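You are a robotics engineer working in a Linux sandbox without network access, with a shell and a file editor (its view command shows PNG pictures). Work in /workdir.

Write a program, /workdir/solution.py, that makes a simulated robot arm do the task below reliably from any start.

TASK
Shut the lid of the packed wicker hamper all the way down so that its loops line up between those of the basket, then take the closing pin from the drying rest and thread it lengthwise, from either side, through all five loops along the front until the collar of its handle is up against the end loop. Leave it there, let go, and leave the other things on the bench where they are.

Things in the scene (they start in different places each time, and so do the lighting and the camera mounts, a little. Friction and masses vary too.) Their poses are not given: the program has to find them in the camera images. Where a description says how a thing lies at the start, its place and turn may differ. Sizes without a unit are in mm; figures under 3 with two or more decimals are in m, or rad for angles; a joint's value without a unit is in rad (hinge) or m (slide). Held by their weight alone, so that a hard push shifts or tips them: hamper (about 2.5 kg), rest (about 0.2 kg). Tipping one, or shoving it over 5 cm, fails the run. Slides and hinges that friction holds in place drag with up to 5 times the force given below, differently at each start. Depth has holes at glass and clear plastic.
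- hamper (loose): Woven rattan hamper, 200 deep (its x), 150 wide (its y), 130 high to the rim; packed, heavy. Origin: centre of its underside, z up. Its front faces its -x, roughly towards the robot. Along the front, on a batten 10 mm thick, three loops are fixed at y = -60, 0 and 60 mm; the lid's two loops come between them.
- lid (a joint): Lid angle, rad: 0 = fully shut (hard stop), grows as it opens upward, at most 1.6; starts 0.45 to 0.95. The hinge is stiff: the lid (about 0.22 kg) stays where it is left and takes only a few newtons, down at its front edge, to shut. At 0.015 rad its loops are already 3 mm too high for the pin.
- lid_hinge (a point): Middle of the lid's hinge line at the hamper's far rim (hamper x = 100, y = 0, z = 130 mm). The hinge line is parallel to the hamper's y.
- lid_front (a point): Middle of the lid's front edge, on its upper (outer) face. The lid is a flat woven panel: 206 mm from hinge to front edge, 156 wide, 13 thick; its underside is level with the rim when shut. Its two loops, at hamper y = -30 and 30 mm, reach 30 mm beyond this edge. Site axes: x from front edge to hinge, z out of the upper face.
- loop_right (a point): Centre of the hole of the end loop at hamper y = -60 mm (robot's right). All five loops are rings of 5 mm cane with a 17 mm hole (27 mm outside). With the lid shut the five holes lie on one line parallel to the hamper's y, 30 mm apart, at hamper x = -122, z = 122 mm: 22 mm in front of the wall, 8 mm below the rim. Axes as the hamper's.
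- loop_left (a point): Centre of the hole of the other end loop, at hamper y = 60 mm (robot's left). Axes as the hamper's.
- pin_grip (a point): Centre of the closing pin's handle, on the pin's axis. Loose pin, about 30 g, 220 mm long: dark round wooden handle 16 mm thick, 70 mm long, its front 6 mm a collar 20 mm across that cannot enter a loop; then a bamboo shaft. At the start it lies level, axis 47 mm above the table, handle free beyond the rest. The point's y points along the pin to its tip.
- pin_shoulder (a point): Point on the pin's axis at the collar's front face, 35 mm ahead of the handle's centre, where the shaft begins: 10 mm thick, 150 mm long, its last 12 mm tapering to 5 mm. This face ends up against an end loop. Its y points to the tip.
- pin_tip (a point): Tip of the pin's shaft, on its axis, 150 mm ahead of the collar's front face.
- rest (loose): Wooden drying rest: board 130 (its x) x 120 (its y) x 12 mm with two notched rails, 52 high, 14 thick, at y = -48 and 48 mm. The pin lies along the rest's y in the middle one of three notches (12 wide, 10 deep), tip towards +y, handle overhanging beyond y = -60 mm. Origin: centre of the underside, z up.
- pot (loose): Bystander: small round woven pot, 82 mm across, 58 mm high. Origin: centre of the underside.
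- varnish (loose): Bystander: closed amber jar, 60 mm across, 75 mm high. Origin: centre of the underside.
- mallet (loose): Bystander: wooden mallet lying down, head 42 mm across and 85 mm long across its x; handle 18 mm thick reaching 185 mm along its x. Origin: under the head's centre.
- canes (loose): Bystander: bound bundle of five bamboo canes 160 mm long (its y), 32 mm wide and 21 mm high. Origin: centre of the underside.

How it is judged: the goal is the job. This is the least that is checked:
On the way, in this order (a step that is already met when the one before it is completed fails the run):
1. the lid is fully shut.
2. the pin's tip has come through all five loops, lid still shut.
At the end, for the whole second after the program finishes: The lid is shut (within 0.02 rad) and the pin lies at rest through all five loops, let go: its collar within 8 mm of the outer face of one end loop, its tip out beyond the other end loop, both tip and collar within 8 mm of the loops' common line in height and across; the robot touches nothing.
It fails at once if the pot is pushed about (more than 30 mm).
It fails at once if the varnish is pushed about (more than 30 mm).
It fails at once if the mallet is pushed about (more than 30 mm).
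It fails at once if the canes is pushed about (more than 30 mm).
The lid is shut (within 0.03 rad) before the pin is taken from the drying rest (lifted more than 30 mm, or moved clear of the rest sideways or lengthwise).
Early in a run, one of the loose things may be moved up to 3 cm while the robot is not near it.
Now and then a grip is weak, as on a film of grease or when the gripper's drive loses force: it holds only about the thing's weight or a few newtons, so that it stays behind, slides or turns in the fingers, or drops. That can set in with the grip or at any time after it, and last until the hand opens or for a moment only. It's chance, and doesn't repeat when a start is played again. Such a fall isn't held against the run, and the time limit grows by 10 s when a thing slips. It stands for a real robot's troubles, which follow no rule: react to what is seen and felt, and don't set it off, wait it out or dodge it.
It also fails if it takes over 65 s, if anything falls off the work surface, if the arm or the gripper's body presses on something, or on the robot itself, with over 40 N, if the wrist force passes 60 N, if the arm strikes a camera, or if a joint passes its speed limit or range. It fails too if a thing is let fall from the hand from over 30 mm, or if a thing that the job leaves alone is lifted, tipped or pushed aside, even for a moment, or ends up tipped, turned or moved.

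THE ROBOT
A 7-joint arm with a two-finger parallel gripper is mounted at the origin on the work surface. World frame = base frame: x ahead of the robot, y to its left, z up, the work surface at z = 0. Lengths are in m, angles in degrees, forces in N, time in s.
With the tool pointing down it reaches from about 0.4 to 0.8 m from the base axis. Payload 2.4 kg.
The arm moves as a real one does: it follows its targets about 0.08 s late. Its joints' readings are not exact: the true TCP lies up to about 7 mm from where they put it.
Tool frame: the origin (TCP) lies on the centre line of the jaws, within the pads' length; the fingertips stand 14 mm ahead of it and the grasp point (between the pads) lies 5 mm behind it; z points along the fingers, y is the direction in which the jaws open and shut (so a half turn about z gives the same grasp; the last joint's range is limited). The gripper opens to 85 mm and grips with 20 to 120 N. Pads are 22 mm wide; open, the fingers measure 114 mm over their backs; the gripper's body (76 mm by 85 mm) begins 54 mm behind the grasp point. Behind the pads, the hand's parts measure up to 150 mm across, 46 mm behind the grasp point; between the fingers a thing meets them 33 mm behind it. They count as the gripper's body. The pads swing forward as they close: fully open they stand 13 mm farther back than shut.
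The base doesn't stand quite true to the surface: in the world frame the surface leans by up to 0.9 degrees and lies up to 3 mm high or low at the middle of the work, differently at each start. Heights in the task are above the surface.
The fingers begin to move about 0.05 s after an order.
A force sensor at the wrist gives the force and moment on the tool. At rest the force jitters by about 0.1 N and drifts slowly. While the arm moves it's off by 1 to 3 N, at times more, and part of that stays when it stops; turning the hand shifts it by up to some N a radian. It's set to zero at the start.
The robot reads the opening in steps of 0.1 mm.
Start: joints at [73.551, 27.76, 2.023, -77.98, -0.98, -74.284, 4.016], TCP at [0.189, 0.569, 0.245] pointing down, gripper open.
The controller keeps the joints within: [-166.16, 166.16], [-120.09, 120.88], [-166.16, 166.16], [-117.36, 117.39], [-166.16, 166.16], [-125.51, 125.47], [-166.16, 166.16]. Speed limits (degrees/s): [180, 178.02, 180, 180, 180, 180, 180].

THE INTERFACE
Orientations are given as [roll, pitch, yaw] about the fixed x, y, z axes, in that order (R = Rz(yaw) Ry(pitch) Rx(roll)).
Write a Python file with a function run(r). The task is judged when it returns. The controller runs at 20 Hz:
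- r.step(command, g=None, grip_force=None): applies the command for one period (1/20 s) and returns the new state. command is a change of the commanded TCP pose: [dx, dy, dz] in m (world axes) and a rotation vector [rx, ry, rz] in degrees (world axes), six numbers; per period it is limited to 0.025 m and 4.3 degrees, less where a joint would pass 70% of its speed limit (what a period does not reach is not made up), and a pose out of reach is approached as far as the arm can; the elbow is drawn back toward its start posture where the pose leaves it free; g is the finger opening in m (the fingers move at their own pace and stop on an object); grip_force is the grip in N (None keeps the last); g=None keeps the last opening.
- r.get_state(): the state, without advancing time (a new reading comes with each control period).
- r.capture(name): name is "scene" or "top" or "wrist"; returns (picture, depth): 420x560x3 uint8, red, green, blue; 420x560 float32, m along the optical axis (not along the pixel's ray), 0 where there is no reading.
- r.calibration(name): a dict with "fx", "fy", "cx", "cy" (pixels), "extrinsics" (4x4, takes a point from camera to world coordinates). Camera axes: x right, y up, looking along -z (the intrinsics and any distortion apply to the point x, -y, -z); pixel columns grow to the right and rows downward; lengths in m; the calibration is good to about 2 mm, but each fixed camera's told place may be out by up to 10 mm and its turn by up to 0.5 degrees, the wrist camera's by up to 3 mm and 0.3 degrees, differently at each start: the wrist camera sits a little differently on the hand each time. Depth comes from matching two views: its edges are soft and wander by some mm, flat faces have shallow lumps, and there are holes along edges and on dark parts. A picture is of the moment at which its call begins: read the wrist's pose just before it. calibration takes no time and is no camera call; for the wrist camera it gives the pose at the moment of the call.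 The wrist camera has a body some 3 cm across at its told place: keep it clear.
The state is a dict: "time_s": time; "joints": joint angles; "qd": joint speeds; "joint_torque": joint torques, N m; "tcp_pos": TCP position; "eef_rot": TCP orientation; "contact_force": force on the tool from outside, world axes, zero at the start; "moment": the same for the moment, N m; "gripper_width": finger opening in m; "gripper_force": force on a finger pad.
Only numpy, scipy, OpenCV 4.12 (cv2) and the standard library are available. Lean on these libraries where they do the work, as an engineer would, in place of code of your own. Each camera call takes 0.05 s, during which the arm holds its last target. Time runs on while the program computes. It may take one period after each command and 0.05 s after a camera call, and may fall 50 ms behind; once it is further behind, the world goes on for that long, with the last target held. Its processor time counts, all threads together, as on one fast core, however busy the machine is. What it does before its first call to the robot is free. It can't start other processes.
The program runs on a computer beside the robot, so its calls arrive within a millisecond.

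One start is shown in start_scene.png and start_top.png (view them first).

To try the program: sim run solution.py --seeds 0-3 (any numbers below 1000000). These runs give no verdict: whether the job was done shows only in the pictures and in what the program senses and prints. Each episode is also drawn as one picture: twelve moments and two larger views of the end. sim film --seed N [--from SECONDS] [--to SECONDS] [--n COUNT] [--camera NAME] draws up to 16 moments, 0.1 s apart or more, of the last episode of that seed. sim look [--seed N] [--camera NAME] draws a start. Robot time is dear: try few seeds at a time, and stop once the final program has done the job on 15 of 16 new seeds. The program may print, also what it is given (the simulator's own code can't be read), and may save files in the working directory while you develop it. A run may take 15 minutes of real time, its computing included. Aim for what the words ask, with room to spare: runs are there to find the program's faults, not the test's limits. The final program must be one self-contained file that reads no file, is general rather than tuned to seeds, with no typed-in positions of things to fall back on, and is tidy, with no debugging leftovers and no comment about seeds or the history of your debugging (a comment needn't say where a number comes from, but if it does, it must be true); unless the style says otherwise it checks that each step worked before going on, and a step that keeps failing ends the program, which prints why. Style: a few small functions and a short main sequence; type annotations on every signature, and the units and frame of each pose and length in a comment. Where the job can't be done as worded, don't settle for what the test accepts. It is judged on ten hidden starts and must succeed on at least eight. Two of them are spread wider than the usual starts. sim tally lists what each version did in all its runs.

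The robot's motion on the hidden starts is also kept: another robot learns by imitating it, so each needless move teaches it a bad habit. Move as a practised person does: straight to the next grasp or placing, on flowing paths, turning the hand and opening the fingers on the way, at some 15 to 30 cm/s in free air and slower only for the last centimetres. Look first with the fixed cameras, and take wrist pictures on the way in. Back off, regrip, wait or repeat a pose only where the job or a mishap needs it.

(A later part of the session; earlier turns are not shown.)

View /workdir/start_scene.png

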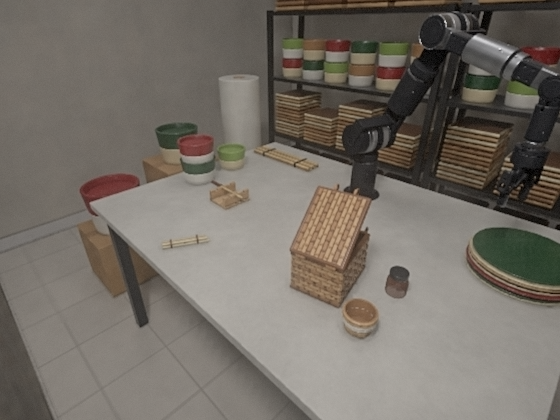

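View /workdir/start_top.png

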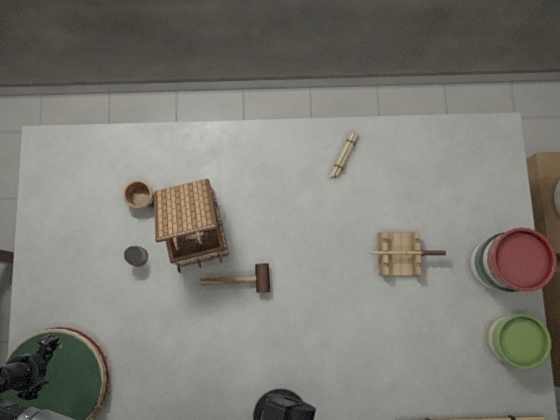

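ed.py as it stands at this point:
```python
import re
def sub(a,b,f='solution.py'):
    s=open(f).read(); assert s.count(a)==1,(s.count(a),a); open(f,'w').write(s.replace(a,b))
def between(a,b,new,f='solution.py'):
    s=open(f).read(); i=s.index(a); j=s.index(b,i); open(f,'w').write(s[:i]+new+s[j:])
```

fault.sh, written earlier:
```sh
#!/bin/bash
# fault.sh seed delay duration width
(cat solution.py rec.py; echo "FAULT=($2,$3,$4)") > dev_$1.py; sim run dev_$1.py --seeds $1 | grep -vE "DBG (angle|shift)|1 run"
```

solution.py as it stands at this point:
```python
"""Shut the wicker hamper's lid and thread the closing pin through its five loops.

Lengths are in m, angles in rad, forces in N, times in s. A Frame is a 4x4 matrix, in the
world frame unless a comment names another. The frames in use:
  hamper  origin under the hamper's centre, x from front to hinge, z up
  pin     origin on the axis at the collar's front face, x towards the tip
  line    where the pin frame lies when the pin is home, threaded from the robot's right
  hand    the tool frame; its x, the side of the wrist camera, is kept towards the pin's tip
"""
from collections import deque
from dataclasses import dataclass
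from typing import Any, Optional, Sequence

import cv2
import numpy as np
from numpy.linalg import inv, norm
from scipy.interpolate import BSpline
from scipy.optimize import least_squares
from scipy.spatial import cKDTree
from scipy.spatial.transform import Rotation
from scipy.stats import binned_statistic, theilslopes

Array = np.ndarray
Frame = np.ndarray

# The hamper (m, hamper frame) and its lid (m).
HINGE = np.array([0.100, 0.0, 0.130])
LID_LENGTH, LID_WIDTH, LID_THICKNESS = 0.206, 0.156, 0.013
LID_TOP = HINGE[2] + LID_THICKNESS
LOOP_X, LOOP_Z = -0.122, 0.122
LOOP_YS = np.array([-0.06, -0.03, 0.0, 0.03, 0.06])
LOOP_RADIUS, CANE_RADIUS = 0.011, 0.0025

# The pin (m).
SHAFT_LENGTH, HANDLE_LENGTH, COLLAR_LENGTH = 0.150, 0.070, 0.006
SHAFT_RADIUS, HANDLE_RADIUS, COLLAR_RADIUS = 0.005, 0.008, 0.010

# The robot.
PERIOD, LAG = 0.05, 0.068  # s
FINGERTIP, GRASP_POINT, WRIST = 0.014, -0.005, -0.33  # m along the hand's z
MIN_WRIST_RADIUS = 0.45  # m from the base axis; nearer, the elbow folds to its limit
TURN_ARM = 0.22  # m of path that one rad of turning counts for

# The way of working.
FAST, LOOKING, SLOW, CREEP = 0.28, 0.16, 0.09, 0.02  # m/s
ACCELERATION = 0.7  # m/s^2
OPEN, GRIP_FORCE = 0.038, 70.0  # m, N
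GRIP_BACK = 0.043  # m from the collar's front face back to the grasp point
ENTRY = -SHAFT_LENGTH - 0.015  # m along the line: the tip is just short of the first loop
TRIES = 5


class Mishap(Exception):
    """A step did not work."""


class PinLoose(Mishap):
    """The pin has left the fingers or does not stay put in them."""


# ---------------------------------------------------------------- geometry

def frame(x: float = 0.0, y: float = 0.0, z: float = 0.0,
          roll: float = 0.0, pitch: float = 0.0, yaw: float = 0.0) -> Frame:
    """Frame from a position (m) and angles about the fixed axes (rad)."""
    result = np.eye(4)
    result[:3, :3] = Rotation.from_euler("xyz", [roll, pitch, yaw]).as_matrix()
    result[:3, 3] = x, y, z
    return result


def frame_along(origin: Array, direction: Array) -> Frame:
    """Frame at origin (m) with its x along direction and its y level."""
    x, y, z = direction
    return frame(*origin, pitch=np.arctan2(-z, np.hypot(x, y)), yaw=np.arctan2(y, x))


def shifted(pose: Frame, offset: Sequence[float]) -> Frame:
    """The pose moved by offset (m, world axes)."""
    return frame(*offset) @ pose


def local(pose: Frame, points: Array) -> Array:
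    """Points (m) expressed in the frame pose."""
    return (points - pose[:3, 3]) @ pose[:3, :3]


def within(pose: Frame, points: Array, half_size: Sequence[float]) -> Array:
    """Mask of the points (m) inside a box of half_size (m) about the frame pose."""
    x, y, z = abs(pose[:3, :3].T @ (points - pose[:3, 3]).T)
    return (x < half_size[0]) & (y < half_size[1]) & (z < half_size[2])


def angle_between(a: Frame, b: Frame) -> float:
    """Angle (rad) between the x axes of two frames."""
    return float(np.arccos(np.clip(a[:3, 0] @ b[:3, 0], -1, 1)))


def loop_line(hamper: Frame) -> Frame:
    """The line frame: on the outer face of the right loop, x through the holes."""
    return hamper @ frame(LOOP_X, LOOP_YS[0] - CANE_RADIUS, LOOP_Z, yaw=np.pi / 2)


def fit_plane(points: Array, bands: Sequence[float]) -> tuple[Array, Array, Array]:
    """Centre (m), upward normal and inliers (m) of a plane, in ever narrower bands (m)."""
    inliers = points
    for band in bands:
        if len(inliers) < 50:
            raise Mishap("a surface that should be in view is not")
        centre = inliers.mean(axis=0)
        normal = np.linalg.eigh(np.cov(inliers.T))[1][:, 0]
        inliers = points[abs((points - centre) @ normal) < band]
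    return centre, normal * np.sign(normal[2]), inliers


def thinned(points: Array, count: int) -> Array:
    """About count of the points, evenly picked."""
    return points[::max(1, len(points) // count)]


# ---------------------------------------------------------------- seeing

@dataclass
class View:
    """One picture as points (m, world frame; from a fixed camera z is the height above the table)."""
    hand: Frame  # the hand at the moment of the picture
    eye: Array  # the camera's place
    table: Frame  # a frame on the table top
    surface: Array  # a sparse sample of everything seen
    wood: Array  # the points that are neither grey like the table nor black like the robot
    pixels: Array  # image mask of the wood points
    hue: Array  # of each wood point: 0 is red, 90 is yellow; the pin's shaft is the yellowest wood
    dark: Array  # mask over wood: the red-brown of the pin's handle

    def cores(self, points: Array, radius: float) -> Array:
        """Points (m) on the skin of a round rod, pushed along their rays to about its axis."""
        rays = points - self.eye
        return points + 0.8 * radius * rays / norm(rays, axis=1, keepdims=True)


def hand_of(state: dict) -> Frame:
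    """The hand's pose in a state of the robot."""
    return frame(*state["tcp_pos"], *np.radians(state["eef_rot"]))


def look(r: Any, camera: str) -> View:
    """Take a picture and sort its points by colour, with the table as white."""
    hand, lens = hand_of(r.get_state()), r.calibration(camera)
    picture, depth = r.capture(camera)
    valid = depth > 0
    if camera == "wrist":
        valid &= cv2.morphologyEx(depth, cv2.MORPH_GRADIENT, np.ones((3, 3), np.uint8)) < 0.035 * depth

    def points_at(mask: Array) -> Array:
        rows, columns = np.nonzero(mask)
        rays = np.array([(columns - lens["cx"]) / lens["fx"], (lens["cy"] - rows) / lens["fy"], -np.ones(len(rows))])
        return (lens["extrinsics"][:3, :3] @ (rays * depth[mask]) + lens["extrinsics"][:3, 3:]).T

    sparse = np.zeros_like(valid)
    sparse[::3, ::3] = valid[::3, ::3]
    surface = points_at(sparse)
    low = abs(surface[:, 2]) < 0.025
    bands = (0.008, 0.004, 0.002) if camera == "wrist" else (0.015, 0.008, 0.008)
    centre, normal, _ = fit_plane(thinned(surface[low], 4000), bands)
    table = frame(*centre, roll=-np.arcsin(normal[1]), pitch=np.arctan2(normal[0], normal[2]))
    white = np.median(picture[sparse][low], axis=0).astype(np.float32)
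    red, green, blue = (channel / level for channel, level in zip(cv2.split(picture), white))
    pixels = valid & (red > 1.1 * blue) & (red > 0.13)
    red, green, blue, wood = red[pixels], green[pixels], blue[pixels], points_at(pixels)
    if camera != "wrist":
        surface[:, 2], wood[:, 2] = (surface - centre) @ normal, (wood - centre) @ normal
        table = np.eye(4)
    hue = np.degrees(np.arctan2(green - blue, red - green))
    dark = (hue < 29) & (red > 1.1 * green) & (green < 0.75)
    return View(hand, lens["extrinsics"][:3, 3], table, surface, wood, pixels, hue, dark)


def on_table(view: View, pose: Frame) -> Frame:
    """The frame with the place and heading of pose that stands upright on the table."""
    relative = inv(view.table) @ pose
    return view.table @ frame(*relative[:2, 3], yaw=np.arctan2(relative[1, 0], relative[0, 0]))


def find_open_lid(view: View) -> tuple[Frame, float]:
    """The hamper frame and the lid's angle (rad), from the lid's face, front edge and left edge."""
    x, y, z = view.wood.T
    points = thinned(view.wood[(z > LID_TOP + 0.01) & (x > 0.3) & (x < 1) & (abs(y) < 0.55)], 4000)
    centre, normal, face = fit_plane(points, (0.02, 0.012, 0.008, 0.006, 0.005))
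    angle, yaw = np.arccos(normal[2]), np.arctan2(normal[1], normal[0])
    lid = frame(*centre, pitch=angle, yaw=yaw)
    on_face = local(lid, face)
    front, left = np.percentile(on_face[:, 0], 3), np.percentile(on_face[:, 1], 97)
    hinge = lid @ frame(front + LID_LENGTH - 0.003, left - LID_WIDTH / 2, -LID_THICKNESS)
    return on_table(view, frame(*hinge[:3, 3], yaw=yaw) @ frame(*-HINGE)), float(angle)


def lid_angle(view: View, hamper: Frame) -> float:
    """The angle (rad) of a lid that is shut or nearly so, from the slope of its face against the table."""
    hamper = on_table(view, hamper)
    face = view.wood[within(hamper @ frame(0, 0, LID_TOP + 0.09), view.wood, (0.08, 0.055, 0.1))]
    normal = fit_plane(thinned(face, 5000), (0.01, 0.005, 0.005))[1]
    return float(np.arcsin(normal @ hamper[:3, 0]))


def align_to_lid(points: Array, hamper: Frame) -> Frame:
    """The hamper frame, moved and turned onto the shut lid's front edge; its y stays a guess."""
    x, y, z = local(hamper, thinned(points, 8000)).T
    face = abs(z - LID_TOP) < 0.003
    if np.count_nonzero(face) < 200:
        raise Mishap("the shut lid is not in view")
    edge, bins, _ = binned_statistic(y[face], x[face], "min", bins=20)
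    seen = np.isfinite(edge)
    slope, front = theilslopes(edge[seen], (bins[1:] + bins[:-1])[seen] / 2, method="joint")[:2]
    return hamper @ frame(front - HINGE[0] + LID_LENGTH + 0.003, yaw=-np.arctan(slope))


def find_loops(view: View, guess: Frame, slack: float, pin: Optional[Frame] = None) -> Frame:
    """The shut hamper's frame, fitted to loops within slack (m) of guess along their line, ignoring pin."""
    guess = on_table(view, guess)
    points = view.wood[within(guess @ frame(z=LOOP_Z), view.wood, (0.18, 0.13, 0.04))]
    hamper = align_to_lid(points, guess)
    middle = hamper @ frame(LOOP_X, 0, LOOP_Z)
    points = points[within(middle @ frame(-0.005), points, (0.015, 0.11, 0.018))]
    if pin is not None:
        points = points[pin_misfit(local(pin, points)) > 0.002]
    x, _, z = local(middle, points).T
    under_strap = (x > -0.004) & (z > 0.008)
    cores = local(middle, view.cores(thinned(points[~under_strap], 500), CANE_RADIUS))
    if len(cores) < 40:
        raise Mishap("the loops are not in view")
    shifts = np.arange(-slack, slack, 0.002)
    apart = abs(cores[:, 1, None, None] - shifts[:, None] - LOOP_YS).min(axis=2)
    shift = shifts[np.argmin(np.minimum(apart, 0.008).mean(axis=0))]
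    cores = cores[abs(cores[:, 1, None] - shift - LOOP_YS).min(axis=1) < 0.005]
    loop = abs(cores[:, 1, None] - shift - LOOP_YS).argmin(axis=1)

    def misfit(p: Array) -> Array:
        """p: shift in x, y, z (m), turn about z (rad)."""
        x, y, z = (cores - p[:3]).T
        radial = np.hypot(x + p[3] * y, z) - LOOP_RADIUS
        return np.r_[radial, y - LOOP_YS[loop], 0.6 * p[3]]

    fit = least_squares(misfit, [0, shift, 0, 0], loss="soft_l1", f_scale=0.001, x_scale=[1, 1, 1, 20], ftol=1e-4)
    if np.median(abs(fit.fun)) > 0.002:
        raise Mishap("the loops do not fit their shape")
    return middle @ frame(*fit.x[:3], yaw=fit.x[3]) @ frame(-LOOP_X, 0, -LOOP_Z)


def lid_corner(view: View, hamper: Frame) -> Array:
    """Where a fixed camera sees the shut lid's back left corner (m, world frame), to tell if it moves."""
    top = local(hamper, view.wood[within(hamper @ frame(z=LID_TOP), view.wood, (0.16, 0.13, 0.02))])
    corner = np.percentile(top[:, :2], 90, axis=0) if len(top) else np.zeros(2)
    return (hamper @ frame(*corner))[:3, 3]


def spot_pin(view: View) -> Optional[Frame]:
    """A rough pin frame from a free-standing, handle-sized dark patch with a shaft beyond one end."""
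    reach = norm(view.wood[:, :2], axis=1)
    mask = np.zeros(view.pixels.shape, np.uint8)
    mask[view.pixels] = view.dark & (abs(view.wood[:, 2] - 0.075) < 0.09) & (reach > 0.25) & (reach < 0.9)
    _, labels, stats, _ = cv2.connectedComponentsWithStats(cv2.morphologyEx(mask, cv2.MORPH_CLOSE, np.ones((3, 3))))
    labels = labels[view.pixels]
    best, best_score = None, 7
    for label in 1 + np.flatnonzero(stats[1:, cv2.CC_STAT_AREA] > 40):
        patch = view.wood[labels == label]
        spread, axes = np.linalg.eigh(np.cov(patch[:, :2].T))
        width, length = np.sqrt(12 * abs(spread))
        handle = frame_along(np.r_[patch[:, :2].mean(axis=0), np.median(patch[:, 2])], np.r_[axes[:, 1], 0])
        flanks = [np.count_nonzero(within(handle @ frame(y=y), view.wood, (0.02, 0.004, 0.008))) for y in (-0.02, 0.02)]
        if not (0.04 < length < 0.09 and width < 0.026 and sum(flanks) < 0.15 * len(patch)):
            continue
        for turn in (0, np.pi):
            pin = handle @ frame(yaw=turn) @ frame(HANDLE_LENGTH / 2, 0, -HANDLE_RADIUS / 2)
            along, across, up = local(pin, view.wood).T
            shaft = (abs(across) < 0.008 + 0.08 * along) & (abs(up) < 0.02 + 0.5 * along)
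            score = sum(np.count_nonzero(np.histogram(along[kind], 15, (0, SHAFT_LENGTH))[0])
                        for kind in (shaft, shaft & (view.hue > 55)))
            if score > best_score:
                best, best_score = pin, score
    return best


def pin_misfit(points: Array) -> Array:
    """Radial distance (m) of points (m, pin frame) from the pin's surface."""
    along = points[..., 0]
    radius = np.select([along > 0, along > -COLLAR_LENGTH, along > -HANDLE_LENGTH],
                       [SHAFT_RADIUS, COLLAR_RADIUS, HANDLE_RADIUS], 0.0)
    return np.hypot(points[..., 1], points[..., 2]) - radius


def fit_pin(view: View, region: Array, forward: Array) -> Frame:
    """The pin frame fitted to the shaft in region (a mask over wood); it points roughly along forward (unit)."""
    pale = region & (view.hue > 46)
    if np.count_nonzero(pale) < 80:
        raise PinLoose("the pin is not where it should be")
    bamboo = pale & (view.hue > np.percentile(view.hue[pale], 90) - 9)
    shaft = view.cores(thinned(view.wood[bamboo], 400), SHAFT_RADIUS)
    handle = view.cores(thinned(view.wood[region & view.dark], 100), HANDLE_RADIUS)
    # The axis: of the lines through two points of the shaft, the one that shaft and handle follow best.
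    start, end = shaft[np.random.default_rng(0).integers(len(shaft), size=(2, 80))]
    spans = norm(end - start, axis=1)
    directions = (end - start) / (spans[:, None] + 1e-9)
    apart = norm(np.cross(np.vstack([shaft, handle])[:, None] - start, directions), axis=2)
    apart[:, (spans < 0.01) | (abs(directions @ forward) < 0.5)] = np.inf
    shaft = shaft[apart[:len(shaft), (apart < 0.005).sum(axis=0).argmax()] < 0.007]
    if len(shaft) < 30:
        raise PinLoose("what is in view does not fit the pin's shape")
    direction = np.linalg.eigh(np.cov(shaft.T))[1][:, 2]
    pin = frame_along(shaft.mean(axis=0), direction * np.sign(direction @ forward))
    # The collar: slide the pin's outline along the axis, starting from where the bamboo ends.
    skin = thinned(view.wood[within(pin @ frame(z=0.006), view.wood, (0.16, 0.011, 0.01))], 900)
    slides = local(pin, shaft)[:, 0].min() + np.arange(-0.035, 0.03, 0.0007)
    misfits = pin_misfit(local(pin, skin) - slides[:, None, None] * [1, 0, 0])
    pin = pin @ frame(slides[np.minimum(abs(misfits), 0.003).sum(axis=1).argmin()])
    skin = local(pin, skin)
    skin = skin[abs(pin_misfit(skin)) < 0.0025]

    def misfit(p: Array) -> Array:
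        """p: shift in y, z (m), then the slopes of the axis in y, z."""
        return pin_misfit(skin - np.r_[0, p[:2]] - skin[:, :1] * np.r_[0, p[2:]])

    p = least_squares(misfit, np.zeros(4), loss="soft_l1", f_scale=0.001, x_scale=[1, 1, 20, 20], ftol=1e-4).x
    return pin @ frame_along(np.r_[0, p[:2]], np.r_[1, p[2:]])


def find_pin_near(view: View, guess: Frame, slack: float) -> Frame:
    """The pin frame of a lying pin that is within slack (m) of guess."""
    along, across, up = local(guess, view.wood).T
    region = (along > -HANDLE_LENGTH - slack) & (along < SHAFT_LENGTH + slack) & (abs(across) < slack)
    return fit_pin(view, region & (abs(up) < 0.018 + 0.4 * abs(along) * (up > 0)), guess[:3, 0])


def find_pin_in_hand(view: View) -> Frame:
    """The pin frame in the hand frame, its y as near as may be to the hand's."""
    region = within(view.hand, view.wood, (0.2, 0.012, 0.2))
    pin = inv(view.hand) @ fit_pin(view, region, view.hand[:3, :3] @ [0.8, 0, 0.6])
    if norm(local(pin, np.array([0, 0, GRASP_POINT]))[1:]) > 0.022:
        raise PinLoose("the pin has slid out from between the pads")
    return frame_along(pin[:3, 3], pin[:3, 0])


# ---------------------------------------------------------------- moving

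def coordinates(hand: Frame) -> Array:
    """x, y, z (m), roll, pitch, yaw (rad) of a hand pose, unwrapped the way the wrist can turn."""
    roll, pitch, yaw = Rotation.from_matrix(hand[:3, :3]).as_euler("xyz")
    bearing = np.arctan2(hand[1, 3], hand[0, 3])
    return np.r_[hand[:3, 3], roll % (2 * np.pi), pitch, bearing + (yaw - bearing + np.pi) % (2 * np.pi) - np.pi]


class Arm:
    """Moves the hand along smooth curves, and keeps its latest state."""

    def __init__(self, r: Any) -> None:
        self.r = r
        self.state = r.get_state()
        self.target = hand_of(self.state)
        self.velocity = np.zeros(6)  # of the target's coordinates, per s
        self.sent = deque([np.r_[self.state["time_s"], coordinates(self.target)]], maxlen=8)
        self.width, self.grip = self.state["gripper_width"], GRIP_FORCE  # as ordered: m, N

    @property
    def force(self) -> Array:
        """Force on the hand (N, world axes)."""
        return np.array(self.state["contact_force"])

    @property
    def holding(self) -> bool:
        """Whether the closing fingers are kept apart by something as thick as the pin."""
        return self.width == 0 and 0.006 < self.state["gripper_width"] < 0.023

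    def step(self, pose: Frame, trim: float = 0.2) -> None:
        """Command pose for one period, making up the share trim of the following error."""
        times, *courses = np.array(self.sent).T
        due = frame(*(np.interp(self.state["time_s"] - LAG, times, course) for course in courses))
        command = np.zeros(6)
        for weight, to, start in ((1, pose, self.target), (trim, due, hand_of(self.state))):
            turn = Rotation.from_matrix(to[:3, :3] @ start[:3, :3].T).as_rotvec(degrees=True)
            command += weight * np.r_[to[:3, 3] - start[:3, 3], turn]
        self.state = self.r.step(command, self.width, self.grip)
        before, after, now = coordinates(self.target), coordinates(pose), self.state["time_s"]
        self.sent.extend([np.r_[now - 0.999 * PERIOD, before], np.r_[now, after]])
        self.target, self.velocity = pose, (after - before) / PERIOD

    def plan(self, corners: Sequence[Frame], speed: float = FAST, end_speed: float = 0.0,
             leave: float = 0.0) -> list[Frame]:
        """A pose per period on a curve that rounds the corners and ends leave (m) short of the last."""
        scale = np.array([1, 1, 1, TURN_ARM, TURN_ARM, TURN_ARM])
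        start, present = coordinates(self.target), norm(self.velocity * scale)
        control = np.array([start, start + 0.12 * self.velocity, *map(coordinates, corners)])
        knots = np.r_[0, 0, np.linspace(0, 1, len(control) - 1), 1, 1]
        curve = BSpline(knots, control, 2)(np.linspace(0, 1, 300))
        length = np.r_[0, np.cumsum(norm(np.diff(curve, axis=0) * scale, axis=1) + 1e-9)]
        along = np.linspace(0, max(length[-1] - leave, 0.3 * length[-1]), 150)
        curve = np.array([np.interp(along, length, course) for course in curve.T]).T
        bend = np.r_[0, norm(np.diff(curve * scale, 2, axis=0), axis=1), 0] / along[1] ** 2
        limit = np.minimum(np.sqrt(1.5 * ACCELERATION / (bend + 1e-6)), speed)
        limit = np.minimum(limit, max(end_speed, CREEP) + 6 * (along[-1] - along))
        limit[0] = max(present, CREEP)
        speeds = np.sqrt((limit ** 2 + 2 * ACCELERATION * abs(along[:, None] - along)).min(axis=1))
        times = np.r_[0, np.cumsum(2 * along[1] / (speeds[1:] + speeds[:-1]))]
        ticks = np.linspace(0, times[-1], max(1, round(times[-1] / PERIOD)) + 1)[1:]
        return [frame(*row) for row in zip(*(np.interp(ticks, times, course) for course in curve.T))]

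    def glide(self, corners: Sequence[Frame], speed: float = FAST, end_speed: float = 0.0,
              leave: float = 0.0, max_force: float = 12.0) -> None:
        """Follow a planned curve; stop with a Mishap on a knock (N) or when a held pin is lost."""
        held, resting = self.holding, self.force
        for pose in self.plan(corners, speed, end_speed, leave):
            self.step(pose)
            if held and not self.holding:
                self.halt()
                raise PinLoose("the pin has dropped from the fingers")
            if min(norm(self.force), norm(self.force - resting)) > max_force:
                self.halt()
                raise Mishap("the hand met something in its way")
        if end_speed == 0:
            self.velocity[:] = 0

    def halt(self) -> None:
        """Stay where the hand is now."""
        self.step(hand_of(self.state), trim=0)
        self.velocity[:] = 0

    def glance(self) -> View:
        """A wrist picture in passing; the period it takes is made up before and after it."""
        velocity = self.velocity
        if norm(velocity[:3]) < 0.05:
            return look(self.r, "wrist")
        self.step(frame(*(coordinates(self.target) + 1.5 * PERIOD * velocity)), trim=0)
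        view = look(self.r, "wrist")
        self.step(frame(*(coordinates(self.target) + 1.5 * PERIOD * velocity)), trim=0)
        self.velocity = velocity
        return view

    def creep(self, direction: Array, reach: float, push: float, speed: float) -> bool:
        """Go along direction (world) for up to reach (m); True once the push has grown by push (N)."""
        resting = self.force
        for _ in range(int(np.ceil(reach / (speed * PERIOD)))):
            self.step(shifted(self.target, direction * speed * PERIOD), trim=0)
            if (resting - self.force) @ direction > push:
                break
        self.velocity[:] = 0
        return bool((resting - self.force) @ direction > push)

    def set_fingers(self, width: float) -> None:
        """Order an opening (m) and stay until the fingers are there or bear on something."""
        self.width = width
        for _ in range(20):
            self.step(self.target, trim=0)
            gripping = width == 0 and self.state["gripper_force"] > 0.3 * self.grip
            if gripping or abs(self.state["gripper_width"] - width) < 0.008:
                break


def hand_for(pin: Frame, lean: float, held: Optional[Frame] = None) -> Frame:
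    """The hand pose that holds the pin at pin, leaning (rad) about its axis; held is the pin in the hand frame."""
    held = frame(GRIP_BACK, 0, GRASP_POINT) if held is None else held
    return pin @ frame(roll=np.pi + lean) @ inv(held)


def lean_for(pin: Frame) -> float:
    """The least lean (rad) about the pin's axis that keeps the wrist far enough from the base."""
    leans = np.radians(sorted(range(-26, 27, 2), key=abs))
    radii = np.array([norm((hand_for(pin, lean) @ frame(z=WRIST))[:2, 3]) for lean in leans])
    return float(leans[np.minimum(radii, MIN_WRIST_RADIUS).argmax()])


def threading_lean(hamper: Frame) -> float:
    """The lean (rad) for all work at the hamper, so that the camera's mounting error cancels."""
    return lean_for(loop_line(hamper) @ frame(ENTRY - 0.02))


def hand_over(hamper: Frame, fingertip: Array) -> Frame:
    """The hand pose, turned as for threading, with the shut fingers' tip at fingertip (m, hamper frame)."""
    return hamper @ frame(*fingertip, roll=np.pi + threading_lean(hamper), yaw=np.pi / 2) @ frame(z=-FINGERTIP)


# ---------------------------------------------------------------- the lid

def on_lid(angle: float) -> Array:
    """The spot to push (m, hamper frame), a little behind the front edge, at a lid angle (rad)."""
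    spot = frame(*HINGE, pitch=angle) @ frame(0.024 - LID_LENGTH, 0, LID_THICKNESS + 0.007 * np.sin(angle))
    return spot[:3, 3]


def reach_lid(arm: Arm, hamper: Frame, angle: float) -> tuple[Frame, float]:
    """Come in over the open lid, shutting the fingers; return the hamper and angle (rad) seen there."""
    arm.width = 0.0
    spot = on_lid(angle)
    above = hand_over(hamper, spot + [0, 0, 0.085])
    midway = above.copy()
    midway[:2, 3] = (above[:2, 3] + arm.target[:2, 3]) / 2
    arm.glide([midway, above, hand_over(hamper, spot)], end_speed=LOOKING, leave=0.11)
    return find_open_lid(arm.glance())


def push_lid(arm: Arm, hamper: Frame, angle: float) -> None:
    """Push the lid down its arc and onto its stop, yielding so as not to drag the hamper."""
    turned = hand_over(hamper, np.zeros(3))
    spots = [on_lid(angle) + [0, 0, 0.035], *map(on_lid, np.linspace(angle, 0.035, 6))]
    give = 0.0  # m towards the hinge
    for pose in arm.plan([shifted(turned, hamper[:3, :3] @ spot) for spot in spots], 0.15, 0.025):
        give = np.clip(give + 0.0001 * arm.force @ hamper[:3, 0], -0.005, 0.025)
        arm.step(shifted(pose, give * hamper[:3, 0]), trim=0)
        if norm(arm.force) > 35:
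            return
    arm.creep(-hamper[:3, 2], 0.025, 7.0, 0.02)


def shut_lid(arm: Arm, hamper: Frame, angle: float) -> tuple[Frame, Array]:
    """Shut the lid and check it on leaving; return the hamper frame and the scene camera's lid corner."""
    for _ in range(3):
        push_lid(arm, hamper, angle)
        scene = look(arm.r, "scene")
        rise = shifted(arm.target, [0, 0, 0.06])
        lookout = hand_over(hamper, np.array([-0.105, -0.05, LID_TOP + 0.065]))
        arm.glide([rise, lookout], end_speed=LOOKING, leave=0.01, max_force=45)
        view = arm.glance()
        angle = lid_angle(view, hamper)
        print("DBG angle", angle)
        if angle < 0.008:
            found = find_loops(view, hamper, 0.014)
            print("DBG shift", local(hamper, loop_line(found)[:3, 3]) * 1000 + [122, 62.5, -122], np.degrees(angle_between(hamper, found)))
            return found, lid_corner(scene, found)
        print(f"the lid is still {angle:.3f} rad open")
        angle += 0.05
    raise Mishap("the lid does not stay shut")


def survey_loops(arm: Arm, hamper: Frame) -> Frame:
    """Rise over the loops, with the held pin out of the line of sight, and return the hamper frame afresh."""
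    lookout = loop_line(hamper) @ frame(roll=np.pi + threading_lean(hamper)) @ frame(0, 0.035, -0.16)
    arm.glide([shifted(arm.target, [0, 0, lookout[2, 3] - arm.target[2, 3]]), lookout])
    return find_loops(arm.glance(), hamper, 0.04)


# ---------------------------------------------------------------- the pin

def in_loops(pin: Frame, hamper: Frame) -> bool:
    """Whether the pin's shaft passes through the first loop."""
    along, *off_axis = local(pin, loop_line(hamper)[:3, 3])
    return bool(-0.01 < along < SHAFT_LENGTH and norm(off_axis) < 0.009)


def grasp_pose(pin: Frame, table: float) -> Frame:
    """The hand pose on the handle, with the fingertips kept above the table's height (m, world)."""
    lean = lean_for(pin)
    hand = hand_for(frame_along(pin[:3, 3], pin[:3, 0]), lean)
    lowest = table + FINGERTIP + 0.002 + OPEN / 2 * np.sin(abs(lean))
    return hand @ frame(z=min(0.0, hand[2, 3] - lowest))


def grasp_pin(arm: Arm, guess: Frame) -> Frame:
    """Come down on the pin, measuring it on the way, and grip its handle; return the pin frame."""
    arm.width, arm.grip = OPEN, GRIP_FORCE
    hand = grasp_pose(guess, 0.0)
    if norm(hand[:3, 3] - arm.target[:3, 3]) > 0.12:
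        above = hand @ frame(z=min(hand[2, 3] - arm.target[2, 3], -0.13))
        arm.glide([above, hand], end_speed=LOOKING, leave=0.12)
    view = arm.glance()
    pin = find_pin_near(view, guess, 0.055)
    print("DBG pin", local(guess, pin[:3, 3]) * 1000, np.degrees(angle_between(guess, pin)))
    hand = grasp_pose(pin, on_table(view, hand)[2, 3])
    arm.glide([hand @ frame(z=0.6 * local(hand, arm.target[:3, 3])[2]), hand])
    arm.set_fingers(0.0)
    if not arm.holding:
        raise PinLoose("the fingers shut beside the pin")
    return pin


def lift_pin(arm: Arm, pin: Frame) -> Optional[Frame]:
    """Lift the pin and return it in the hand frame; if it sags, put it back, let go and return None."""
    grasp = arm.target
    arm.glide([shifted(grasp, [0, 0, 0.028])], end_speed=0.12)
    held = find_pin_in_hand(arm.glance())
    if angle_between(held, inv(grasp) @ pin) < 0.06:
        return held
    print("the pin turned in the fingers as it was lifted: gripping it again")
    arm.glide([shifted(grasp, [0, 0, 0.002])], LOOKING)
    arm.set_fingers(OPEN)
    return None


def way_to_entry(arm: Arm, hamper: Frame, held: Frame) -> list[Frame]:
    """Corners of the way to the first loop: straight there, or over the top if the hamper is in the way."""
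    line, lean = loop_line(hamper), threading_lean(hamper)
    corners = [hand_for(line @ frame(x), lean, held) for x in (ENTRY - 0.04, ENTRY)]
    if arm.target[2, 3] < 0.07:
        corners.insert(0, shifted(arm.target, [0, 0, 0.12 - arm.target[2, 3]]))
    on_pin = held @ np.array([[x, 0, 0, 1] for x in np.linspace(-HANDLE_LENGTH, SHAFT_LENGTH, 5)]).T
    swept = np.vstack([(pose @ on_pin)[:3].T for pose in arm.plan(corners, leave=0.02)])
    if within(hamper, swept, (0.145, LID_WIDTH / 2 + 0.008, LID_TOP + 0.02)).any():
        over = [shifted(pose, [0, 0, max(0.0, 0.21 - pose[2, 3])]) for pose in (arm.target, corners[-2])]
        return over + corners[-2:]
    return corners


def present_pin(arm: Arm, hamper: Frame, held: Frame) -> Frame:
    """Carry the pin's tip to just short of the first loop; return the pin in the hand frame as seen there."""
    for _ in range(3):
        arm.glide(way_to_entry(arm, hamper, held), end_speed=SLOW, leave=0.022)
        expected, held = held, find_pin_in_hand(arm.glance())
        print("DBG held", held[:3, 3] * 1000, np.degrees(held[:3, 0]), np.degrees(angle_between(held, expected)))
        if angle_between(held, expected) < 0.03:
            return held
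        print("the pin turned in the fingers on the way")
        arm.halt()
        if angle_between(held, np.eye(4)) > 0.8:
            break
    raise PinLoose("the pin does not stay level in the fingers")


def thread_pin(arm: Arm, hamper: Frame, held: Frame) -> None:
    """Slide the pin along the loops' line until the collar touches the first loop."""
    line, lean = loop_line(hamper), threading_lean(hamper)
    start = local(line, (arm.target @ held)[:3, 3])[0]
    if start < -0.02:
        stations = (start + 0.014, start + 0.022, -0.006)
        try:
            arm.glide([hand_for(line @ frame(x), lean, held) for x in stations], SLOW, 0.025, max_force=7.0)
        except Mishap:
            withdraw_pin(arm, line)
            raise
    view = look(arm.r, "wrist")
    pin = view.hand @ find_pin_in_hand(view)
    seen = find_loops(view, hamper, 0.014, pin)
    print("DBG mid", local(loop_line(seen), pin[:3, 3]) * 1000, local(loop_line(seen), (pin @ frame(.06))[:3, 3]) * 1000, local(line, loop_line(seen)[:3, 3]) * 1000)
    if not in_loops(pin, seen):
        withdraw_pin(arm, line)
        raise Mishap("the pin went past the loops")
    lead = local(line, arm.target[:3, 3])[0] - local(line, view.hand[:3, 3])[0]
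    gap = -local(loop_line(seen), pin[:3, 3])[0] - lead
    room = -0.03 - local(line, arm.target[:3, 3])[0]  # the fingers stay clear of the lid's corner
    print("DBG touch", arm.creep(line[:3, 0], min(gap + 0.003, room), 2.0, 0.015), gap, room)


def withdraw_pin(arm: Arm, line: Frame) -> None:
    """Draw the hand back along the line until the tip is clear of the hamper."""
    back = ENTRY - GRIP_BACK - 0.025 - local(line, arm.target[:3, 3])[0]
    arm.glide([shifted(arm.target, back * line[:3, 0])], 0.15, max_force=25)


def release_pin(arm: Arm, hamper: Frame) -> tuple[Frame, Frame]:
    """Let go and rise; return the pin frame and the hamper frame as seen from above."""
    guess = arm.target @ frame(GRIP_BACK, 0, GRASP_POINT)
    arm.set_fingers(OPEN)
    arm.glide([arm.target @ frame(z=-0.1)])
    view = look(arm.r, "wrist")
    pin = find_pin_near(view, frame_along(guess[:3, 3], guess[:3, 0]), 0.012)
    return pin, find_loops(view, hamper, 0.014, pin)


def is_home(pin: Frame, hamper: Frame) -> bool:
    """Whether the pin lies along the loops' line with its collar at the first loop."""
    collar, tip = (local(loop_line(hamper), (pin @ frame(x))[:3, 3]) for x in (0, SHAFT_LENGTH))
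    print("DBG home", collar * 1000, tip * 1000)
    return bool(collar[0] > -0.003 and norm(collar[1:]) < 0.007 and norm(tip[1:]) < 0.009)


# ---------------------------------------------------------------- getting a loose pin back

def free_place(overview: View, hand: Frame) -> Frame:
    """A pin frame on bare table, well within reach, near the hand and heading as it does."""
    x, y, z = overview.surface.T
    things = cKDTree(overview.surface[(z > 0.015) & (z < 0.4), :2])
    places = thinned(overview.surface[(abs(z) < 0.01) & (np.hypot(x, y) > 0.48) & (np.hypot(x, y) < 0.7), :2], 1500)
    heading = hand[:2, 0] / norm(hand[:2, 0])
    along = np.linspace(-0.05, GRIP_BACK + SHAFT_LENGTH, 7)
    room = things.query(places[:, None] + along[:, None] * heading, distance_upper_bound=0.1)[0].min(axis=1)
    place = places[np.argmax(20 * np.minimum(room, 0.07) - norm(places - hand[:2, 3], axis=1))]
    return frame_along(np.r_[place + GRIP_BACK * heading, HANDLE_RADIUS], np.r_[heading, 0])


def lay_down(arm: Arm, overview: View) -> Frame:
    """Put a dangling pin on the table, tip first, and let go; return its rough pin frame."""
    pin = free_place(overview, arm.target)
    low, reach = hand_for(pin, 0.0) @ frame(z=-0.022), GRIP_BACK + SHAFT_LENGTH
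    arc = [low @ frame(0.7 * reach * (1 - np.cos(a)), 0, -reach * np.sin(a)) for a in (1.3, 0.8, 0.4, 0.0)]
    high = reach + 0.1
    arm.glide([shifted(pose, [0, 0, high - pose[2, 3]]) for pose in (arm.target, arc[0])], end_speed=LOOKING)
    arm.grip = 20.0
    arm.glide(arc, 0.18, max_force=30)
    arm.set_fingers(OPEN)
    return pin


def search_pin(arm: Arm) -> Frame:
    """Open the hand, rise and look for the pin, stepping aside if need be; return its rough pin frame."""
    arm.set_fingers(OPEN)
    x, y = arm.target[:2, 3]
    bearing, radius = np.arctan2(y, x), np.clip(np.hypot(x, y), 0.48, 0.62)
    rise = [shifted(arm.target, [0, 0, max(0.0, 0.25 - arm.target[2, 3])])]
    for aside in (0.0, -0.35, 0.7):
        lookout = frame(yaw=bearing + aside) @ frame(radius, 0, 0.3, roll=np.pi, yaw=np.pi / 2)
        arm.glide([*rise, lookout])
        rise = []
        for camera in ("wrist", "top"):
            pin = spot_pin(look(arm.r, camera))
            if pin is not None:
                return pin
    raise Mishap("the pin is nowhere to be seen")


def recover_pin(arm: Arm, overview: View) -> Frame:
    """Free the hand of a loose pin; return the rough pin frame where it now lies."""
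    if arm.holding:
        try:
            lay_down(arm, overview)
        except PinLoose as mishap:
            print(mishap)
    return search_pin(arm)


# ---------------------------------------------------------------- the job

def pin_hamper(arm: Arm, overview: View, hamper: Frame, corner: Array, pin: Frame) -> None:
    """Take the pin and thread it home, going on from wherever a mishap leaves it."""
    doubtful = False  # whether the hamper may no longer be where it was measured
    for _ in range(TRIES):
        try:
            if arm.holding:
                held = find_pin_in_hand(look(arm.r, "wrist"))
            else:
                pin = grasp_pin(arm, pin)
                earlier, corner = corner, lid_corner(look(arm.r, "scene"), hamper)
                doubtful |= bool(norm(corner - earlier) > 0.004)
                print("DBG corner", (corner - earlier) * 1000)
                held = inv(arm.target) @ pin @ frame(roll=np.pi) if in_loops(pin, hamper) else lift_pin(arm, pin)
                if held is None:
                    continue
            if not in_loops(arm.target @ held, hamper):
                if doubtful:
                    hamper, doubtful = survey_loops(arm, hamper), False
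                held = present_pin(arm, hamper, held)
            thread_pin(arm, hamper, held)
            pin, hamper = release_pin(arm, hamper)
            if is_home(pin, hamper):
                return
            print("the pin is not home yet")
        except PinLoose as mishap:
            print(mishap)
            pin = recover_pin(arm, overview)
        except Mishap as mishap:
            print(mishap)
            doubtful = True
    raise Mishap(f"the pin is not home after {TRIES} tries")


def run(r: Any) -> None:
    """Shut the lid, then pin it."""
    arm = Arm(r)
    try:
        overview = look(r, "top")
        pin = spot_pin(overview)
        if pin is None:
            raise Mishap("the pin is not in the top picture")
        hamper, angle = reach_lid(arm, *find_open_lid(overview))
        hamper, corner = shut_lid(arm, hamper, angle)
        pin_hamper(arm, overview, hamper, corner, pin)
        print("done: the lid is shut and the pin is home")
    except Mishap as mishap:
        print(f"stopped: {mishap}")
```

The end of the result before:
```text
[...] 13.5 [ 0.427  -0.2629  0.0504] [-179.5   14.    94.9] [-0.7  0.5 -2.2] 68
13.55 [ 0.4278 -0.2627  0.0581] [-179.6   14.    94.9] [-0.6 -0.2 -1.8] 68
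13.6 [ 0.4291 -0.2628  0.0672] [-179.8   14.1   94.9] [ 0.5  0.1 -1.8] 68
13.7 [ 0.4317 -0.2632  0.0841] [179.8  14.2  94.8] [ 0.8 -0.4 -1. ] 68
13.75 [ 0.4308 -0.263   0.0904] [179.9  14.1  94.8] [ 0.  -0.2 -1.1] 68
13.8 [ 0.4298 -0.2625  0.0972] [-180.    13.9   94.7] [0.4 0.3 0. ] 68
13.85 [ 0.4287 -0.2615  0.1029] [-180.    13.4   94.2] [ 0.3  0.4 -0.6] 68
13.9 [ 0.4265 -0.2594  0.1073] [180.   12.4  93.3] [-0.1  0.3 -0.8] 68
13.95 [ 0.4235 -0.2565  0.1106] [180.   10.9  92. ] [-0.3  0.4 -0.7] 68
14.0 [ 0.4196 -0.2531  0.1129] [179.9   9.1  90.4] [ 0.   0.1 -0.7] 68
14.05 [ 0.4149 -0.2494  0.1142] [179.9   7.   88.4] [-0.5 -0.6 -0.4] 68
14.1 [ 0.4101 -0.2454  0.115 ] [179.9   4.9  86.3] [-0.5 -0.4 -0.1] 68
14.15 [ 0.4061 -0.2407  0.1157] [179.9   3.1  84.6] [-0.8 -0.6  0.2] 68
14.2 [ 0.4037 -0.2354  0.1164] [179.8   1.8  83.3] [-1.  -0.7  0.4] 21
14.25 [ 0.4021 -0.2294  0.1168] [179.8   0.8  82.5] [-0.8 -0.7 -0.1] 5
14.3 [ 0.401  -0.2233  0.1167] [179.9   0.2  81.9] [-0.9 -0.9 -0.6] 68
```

```bash
cd /workdir; python3 - <<'E'
from ed import *
sub("OPEN, GRIP_FORCE = 0.038, 70.0","OPEN, GRIP_FORCE = 0.034, 70.0")
# lid
sub('''    angle, yaw = np.arccos(normal[2]), np.arctan2(normal[1], normal[0])
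    lid = frame(*centre, pitch=angle, yaw=yaw)
''','''    normal = normal @ view.table[:3, :3]
    angle, yaw = np.arccos(normal[2]), np.arctan2(normal[1], normal[0])
    lid = view.table @ frame(*local(view.table, centre), pitch=angle, yaw=yaw)
''')
sub('''    return on_table(view, frame(*hinge[:3, 3], yaw=yaw) @ frame(*-HINGE)), float(angle)''','''    return on_table(view, hinge @ frame(pitch=-angle) @ frame(*-HINGE)), float(angle)''')
between('def on_lid','def shut_lid','''def on_lid(angle: float, off: float = 0.0) -> Array:
    """The fingertips' place (m, hamper frame) off (m) the spot to push on a lid at angle (rad)."""
    corner = 0.009 * np.sin(angle)  # on a slope the fingertips touch with their corner
    return (frame(*HINGE, pitch=angle) @ frame(0.042 - LID_LENGTH, 0, LID_THICKNESS + corner + off))[:3, 3]


def reach_lid(arm: Arm, hamper: Frame, angle: float) -> tuple[Frame, float]:
    """Come in over the open lid, shutting the fingers; return the hamper and angle (rad) seen there."""
    arm.width = 0.0
    before = on_lid(angle, 0.035)
    above = hand_over(hamper, before + [0, 0, 0.06])
    midway = above.copy()
    midway[:2, 3] = (above[:2, 3] + arm.target[:2, 3]) / 2
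    arm.glide([midway, above, hand_over(hamper, before)], end_speed=LOOKING, leave=0.09)
    return find_open_lid(arm.glance())


def push_lid(arm: Arm, hamper: Frame, angle: float) -> None:
    """Meet the lid square on and push it down its arc onto its stop, yielding so as not to drag the hamper."""
    turned = hand_over(hamper, np.zeros(3))
    spots = [on_lid(angle, 0.05), *map(on_lid, np.linspace(angle, 0.03, 6))]
    give = 0.0  # m towards the hinge
    for pose in arm.plan([shifted(turned, hamper[:3, :3] @ spot) for spot in spots], 0.15, 0.025):
        give = np.clip(give + 0.0001 * arm.force @ hamper[:3, 0], -0.005, 0.025)
        arm.step(shifted(pose, give * hamper[:3, 0]), trim=0)
        if norm(arm.force[:2]) > 12 or norm(arm.force) > 25:
            arm.halt()
            return
    arm.creep(-hamper[:3, 2], 0.02, 7.0, 0.02)


''')
sub('''        rise = shifted(arm.target, [0, 0, 0.06])
        lookout = hand_over(hamper, np.array([-0.105, -0.05, LID_TOP + 0.065]))
''','''        rise = shifted(arm.target, [0, 0, 0.06])
        lookout = hand_over(hamper, np.array([-0.1, -0.05, local(hamper, rise[:3, 3])[2] - 0.008]))
''')
sub("        angle += 0.05\n","        if angle > 0.12:\n            hamper, angle = find_open_lid(view)\n        angle = max(angle, 0.06)\n")
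# arm
sub('''    def step(self''','''    @property
    def firm(self) -> bool:
        """Whether the pads press about as hard as ordered."""
        return self.state["gripper_force"] > 0.5 * self.grip

    def step(self''')
sub('''            gripping = width == 0 and self.state["gripper_force"] > 0.3 * self.grip
            if gripping or abs(self.state["gripper_width"] - width) < 0.008:''','''            if (width == 0 and self.firm) or abs(self.state["gripper_width"] - width) < 0.005:''')
sub("for _ in range(20):","for _ in range(10):")
sub('''max_force: float = 12.0) -> None:
        """Follow a planned curve; stop with a Mishap on a knock (N) or when a held pin is lost."""''','''max_force: float = 12.0, wary: bool = False) -> None:
        """Follow a planned curve. A knock (N) or a lost pin is a Mishap; if wary, a fading grip ends it early."""''')
sub('''                raise Mishap("the hand met something in its way")
''','''                raise Mishap("the hand met something in its way")
            if wary and not self.firm:
                self.halt()
                return
''')
between('def hand_for','def lean_for','''def hand_for(pin: Frame, lean: float, held: Optional[Frame] = None) -> Frame:
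    """The hand pose that holds the pin at pin, leaning (rad) about its axis; held is the pin in the hand frame."""
    held = frame(GRIP_BACK, 0, GRASP_POINT) if held is None else held
    return pin @ frame(roll=np.pi + lean) @ inv(held)


''')
between('def grasp_pose','def grasp_pin','''def clashes(hand: Frame, points: Array) -> int:
    """How many of the points (m) the open hand would sweep through on its way down to hand."""
    x, y, z = local(hand, points).T
    fingers = (abs(x) < 0.013) & (abs(y) < OPEN / 2 + 0.012) & (abs(y) > OPEN / 2 - 0.003) & (z < FINGERTIP)
    knuckles = (abs(x) < 0.02) & (abs(y) < 0.072) & (z < -0.035)
    body = (abs(x - 0.02) < 0.065) & (abs(y) < 0.045) & (z < -0.055)
    return int(np.count_nonzero(fingers | knuckles | body))


def grasp_pose(pin: Frame, view: View) -> Frame:
    """A hand pose on the handle that is clear of the table and of the things around the pin."""
    things = thinned(view.wood[within(pin, view.wood, (0.15, 0.15, 0.2))], 5000)
    table, upright = on_table(view, pin)[2, 3], lean_for(pin)
    options = []
    for lean in upright + np.array([0, 0.2, -0.2, 0.4, -0.4]):
        for back in (GRIP_BACK, GRIP_BACK + 0.013, GRIP_BACK - 0.014):
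            hand = hand_for(frame_along(pin[:3, 3], pin[:3, 0]), lean, frame(back, 0, GRASP_POINT))
            lowest = table + FINGERTIP + 0.002 + OPEN / 2 * np.sin(abs(lean))
            options.append(hand @ frame(z=min(0.0, hand[2, 3] - lowest)))
            if clashes(options[-1], things) < 4:
                return options[-1]
    return min(options, key=lambda option: clashes(option, things))


''')
sub("    hand = grasp_pose(guess, 0.0)\n","    hand = hand_for(frame_along(guess[:3, 3], guess[:3, 0]), lean_for(guess))\n")
sub("grasp_pose(pin, on_table(view, hand)[2, 3])","grasp_pose(pin, view)")
between('def present_pin','def thread_pin','''def level_pin(arm: Arm) -> Frame:
    """Tilt the hand until a pin that has turned in it is level; return the pin in the hand frame if it stays."""
    arm.halt()
    held = find_pin_in_hand(arm.glance())
    if angle_between(held, np.eye(4)) < 0.8:
        pin = arm.target @ held
        level = frame_along(np.r_[pin[:2, 3], max(arm.target[2, 3], LOOP_Z)], pin[:3, 0] * [1, 1, 0])
        arm.glide([hand_for(level, lean_for(level), held)])
        earlier, held = held, find_pin_in_hand(arm.glance())
        if angle_between(held, earlier) < 0.03 and arm.firm:
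            return held
    raise PinLoose("the pin does not stay level in the fingers")


def present_pin(arm: Arm, hamper: Frame, held: Frame) -> Frame:
    """Carry the pin's tip up to the first loop, watching it; return the pin in the hand frame as last seen."""
    for _ in range(10):
        corners = way_to_entry(arm, hamper, held)
        distance = norm(corners[-1][:3, 3] - arm.target[:3, 3])
        last_leg = distance < 0.19 or len(corners) > 3
        arm.glide(corners, end_speed=SLOW if last_leg else 0.2, leave=0.024 if last_leg else distance - 0.1, wary=True)
        arrived = last_leg and arm.firm
        earlier, held = held, find_pin_in_hand(arm.glance())
        print("DBG held", held[:3, 3] * 1000, np.degrees(held[:3, 0]), np.degrees(angle_between(held, earlier)))
        if angle_between(held, earlier) > 0.03 or not arm.firm:
            print("the pin slipped in the fingers on the way")
            held = level_pin(arm)
        elif arrived:
            return held
    raise PinLoose("the pin keeps slipping")


''')
between('def thread_pin','def is_home','''def slide_pin(arm: Arm, hamper: Frame, held: Frame) -> None:
    """Slide the pin along the loops' line, see that it is in the loops, and go on until the collar touches."""
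    line, lean = loop_line(hamper), threading_lean(hamper)
    start = local(line, (arm.target @ held)[:3, 3])[0]
    if start < -0.03:
        arm.glide([hand_for(line @ frame(x), lean, held) for x in (start + 0.015, start + 0.023, -0.006)],
                  SLOW, end_speed=0.025, max_force=7.0)
    view = look(arm.r, "wrist")
    pin = view.hand @ find_pin_in_hand(view)
    hamper = find_loops(view, hamper, 0.014, pin)
    print("DBG mid", local(loop_line(hamper), pin[:3, 3]) * 1000, local(loop_line(hamper), (pin @ frame(.06))[:3, 3]) * 1000, local(line, loop_line(hamper)[:3, 3]) * 1000)
    if not in_loops(pin, hamper):
        raise Mishap("the pin went past the loops")
    gap = -local(loop_line(hamper), (arm.target @ inv(view.hand) @ pin)[:3, 3])[0]
    room = -0.028 - local(line, arm.target[:3, 3])[0]  # the fingers stay clear of the lid's corner
    print("DBG touch", arm.creep(line[:3, 0], min(gap + 0.003, room), 2.0, 0.015), gap, room)


def thread_pin(arm: Arm, hamper: Frame, held: Frame) -> None:
    """Slide the pin home; after a Mishap with the pin still held, draw it back clear of the hamper first."""
    try:
        slide_pin(arm, hamper, held)
    except Mishap:
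        if arm.holding:
            line = loop_line(hamper)
            back = ENTRY - GRIP_BACK - 0.025 - local(line, arm.target[:3, 3])[0]
            arm.glide([shifted(arm.target, back * line[:3, 0])], LOOKING, max_force=25)
        raise


def release_pin(arm: Arm, hamper: Frame) -> tuple[Frame, Frame]:
    """Let go and rise; return the pin frame and the hamper frame as seen from above."""
    arm.set_fingers(OPEN)
    arm.glide([arm.target @ frame(z=-0.09)])
    view = arm.glance()
    pin = find_pin_near(view, loop_line(hamper), 0.02)
    return pin, find_loops(view, hamper, 0.014, pin)


''')
between('def free_place','def search_pin','''def free_place(overview: View, hand: Frame) -> Frame:
    """A pin frame on bare table, well within reach, near the hand and heading as it does."""
    x, y, z = overview.surface.T
    things = cKDTree(overview.surface[(z > 0.015) & (z < 0.4), :2])
    places = overview.surface[(abs(z) < 0.01) & (np.hypot(x, y) > 0.44) & (np.hypot(x, y) < 0.7), :2]
    places = thinned(places[norm(places - hand[:2, 3], axis=1) < 0.3], 800)
    heading = hand[:2, 0] / norm(hand[:2, 0])
    along = np.linspace(-0.03, GRIP_BACK + SHAFT_LENGTH, 8)
    room = things.query(places[:, None] + along[:, None] * heading, distance_upper_bound=0.1)[0]
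    lacking = np.maximum(np.linspace(0.06, 0.035, 8) - room, 0).max(axis=1)
    place = places[np.argmin(20 * lacking + norm(places + 0.03 * heading - hand[:2, 3], axis=1))]
    return frame_along(np.r_[place + GRIP_BACK * heading, HANDLE_RADIUS], np.r_[heading, 0])


def lay_down(arm: Arm, overview: View) -> None:
    """Put a dangling pin on the table, tip first, and let go."""
    pin = free_place(overview, arm.target)
    low, reach = hand_for(pin, 0.0) @ frame(z=-0.02), GRIP_BACK + SHAFT_LENGTH
    arc = [low @ frame(0.7 * reach * (1 - np.cos(a)), 0, -reach * np.sin(a)) for a in (1.3, 0.8, 0.4, 0.0)]
    if norm(low[:2, 3] - arm.target[:2, 3]) < 0.05 and arm.target[2, 3] < 0.15:
        arc = arc[-1:]
    else:  # high enough for the hanging tip to pass over the things on the bench
        arm.glide([shifted(pose, [0, 0, reach + 0.1 - pose[2, 3]]) for pose in (arm.target, arc[0])], end_speed=SLOW)
    arm.grip = 20.0
    arm.glide(arc, 0.18, max_force=30)
    arm.set_fingers(OPEN)


''')
sub("        except PinLoose as mishap:\n            print(mishap)\n    return search","        except Mishap as mishap:\n            print(mishap)\n    return search")
sub("held = inv(arm.target) @ pin @ frame(roll=np.pi) if in_loops(pin, hamper) else lift_pin(arm, pin)","held = find_pin_in_hand(arm.glance()) if in_loops(pin, hamper) else lift_pin(arm, pin)")
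E
./fault.sh 6 0.9 30 0.0159; ./fault.sh 8 0.9 30 0.0159; ./fault.sh 9 1.9 0.4 0.0159
```

```text
seed 6: ran (37.25 s)
  peaks (forces smoothed over 0.04 s; joint_speed as a share of its limit): {'wrist_N': 22.0, 'joint_speed': 0.72}
  printed:
    DBG pin [ 9.03 -4.43  4.09] 1.4947565479858367
    DBG corner [-0.49 -0.13  0.01]
    DBG held [43.69  0.75 -1.4 ] [57.26  0.15  1.98] 2.0589554115986415
    the pin slipped in the fingers on the way
    the pin does not stay level in the fingers
    DBG pin [ 0.17  0.42 -3.93] 1.912741335030451
    the fingers shut beside the pin
    DBG pin [-0.22 -0.92 -3.49] 1.418728999014266
    the fingers shut beside the pin
    DBG pin [-0.89 -0.41 -3.88] 1.395749328081222
    the fingers shut beside the pin
    DBG pin [-0.04 -0.18 -3.99] 1.4198578977576624
    the fingers shut beside the pin
    stopped: the pin is not home after 5 tries
    saved data/r8447769304.pkl
seed 6 drawn, picture: /workdir/pics/film_23_6.png
seed 8: ran (24.55 s)
  peaks (forces smoothed over 0.04 s; joint_speed as a share of its limit): {'wrist_N': 22.2, 'joint_speed': 0.47}
  printed:
    DBG pin [10.99  1.18  5.65] 2.6910438893000497
    DBG corner [ 0.2  -0.21 -0.  ]
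    DBG held [42.74 -1.12 -3.9 ] [57.29  0.29  0.16] 0.36423904644093535
    the pin slipped in the fingers on the way
    the pin does not stay level in the fingers
    DBG pin [-1.64 -0.61 -4.58] 1.7101389884439528
    DBG corner [ 0.13  0.25 -0.  ]
    DBG held [44.13 -1.02 14.94] [57.29  0.4  -0.31] 0.06863445353621238
    DBG held [44.31 -1.01 14.93] [57.29  0.4  -0.3 ] 0.009995632085320873
    DBG mid [-6.5  -0.5   0.55] [53.5 -0.1  0.6] [-1.21  0.18 -0.55]
    DBG touch True 0.004913357853275547 0.02222488317999279
    DBG home [-0.64  0.03 -3.7 ] [149.36  -0.57  -3.27]
    done: the lid is shut and the pin is home
    saved data/r8543058236.pkl
seed 8 drawn, picture: /workdir/pics/film_24_8.png
seed 9: ran (23.35 s)
  peaks (forces smoothed over 0.04 s; joint_speed as a share of its limit): {'wrist_N': 24.93, 'joint_speed': 0.4}
  printed:
    DBG pin [3.76 5.18 9.78] 0.7708982763165466
    DBG corner [-0.26 -0.44  0.  ]
    DBG held [42.38  0.86 -3.76] [57.29 -0.33 -0.01] 0.1552162690715417
    DBG held [42.28  0.81 -3.79] [57.29 -0.32 -0.03] 0.027602588208450105
    DBG mid [-15.97  -0.56 -28.24] [ 31.05  -0.37 -65.51] [-1.08  0.29  0.46]
    the pin went past the loops
    DBG held [30.46  1.02 27.4 ] [42.29 -0.09 38.65] 4.511648055965262
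    the pin slipped in the fingers on the way
    DBG held [30.48  0.99 27.4 ] [42.33 -0.05 38.62] 0.0676453611139402
    DBG mid [-6.16 -0.21 -2.17] [53.84  0.41 -2.35] [-1.23  0.31  2.35]
    DBG touch True 0.0043322781195486776 0.018981513262422086
    DBG home [-0.78 -0.62 -3.34] [149.22   0.43  -2.96]
    done: the lid is shut and the pin is home
    saved data/r8648199227.pkl
seed 9 drawn, picture: /workdir/pics/film_25_9.png
```

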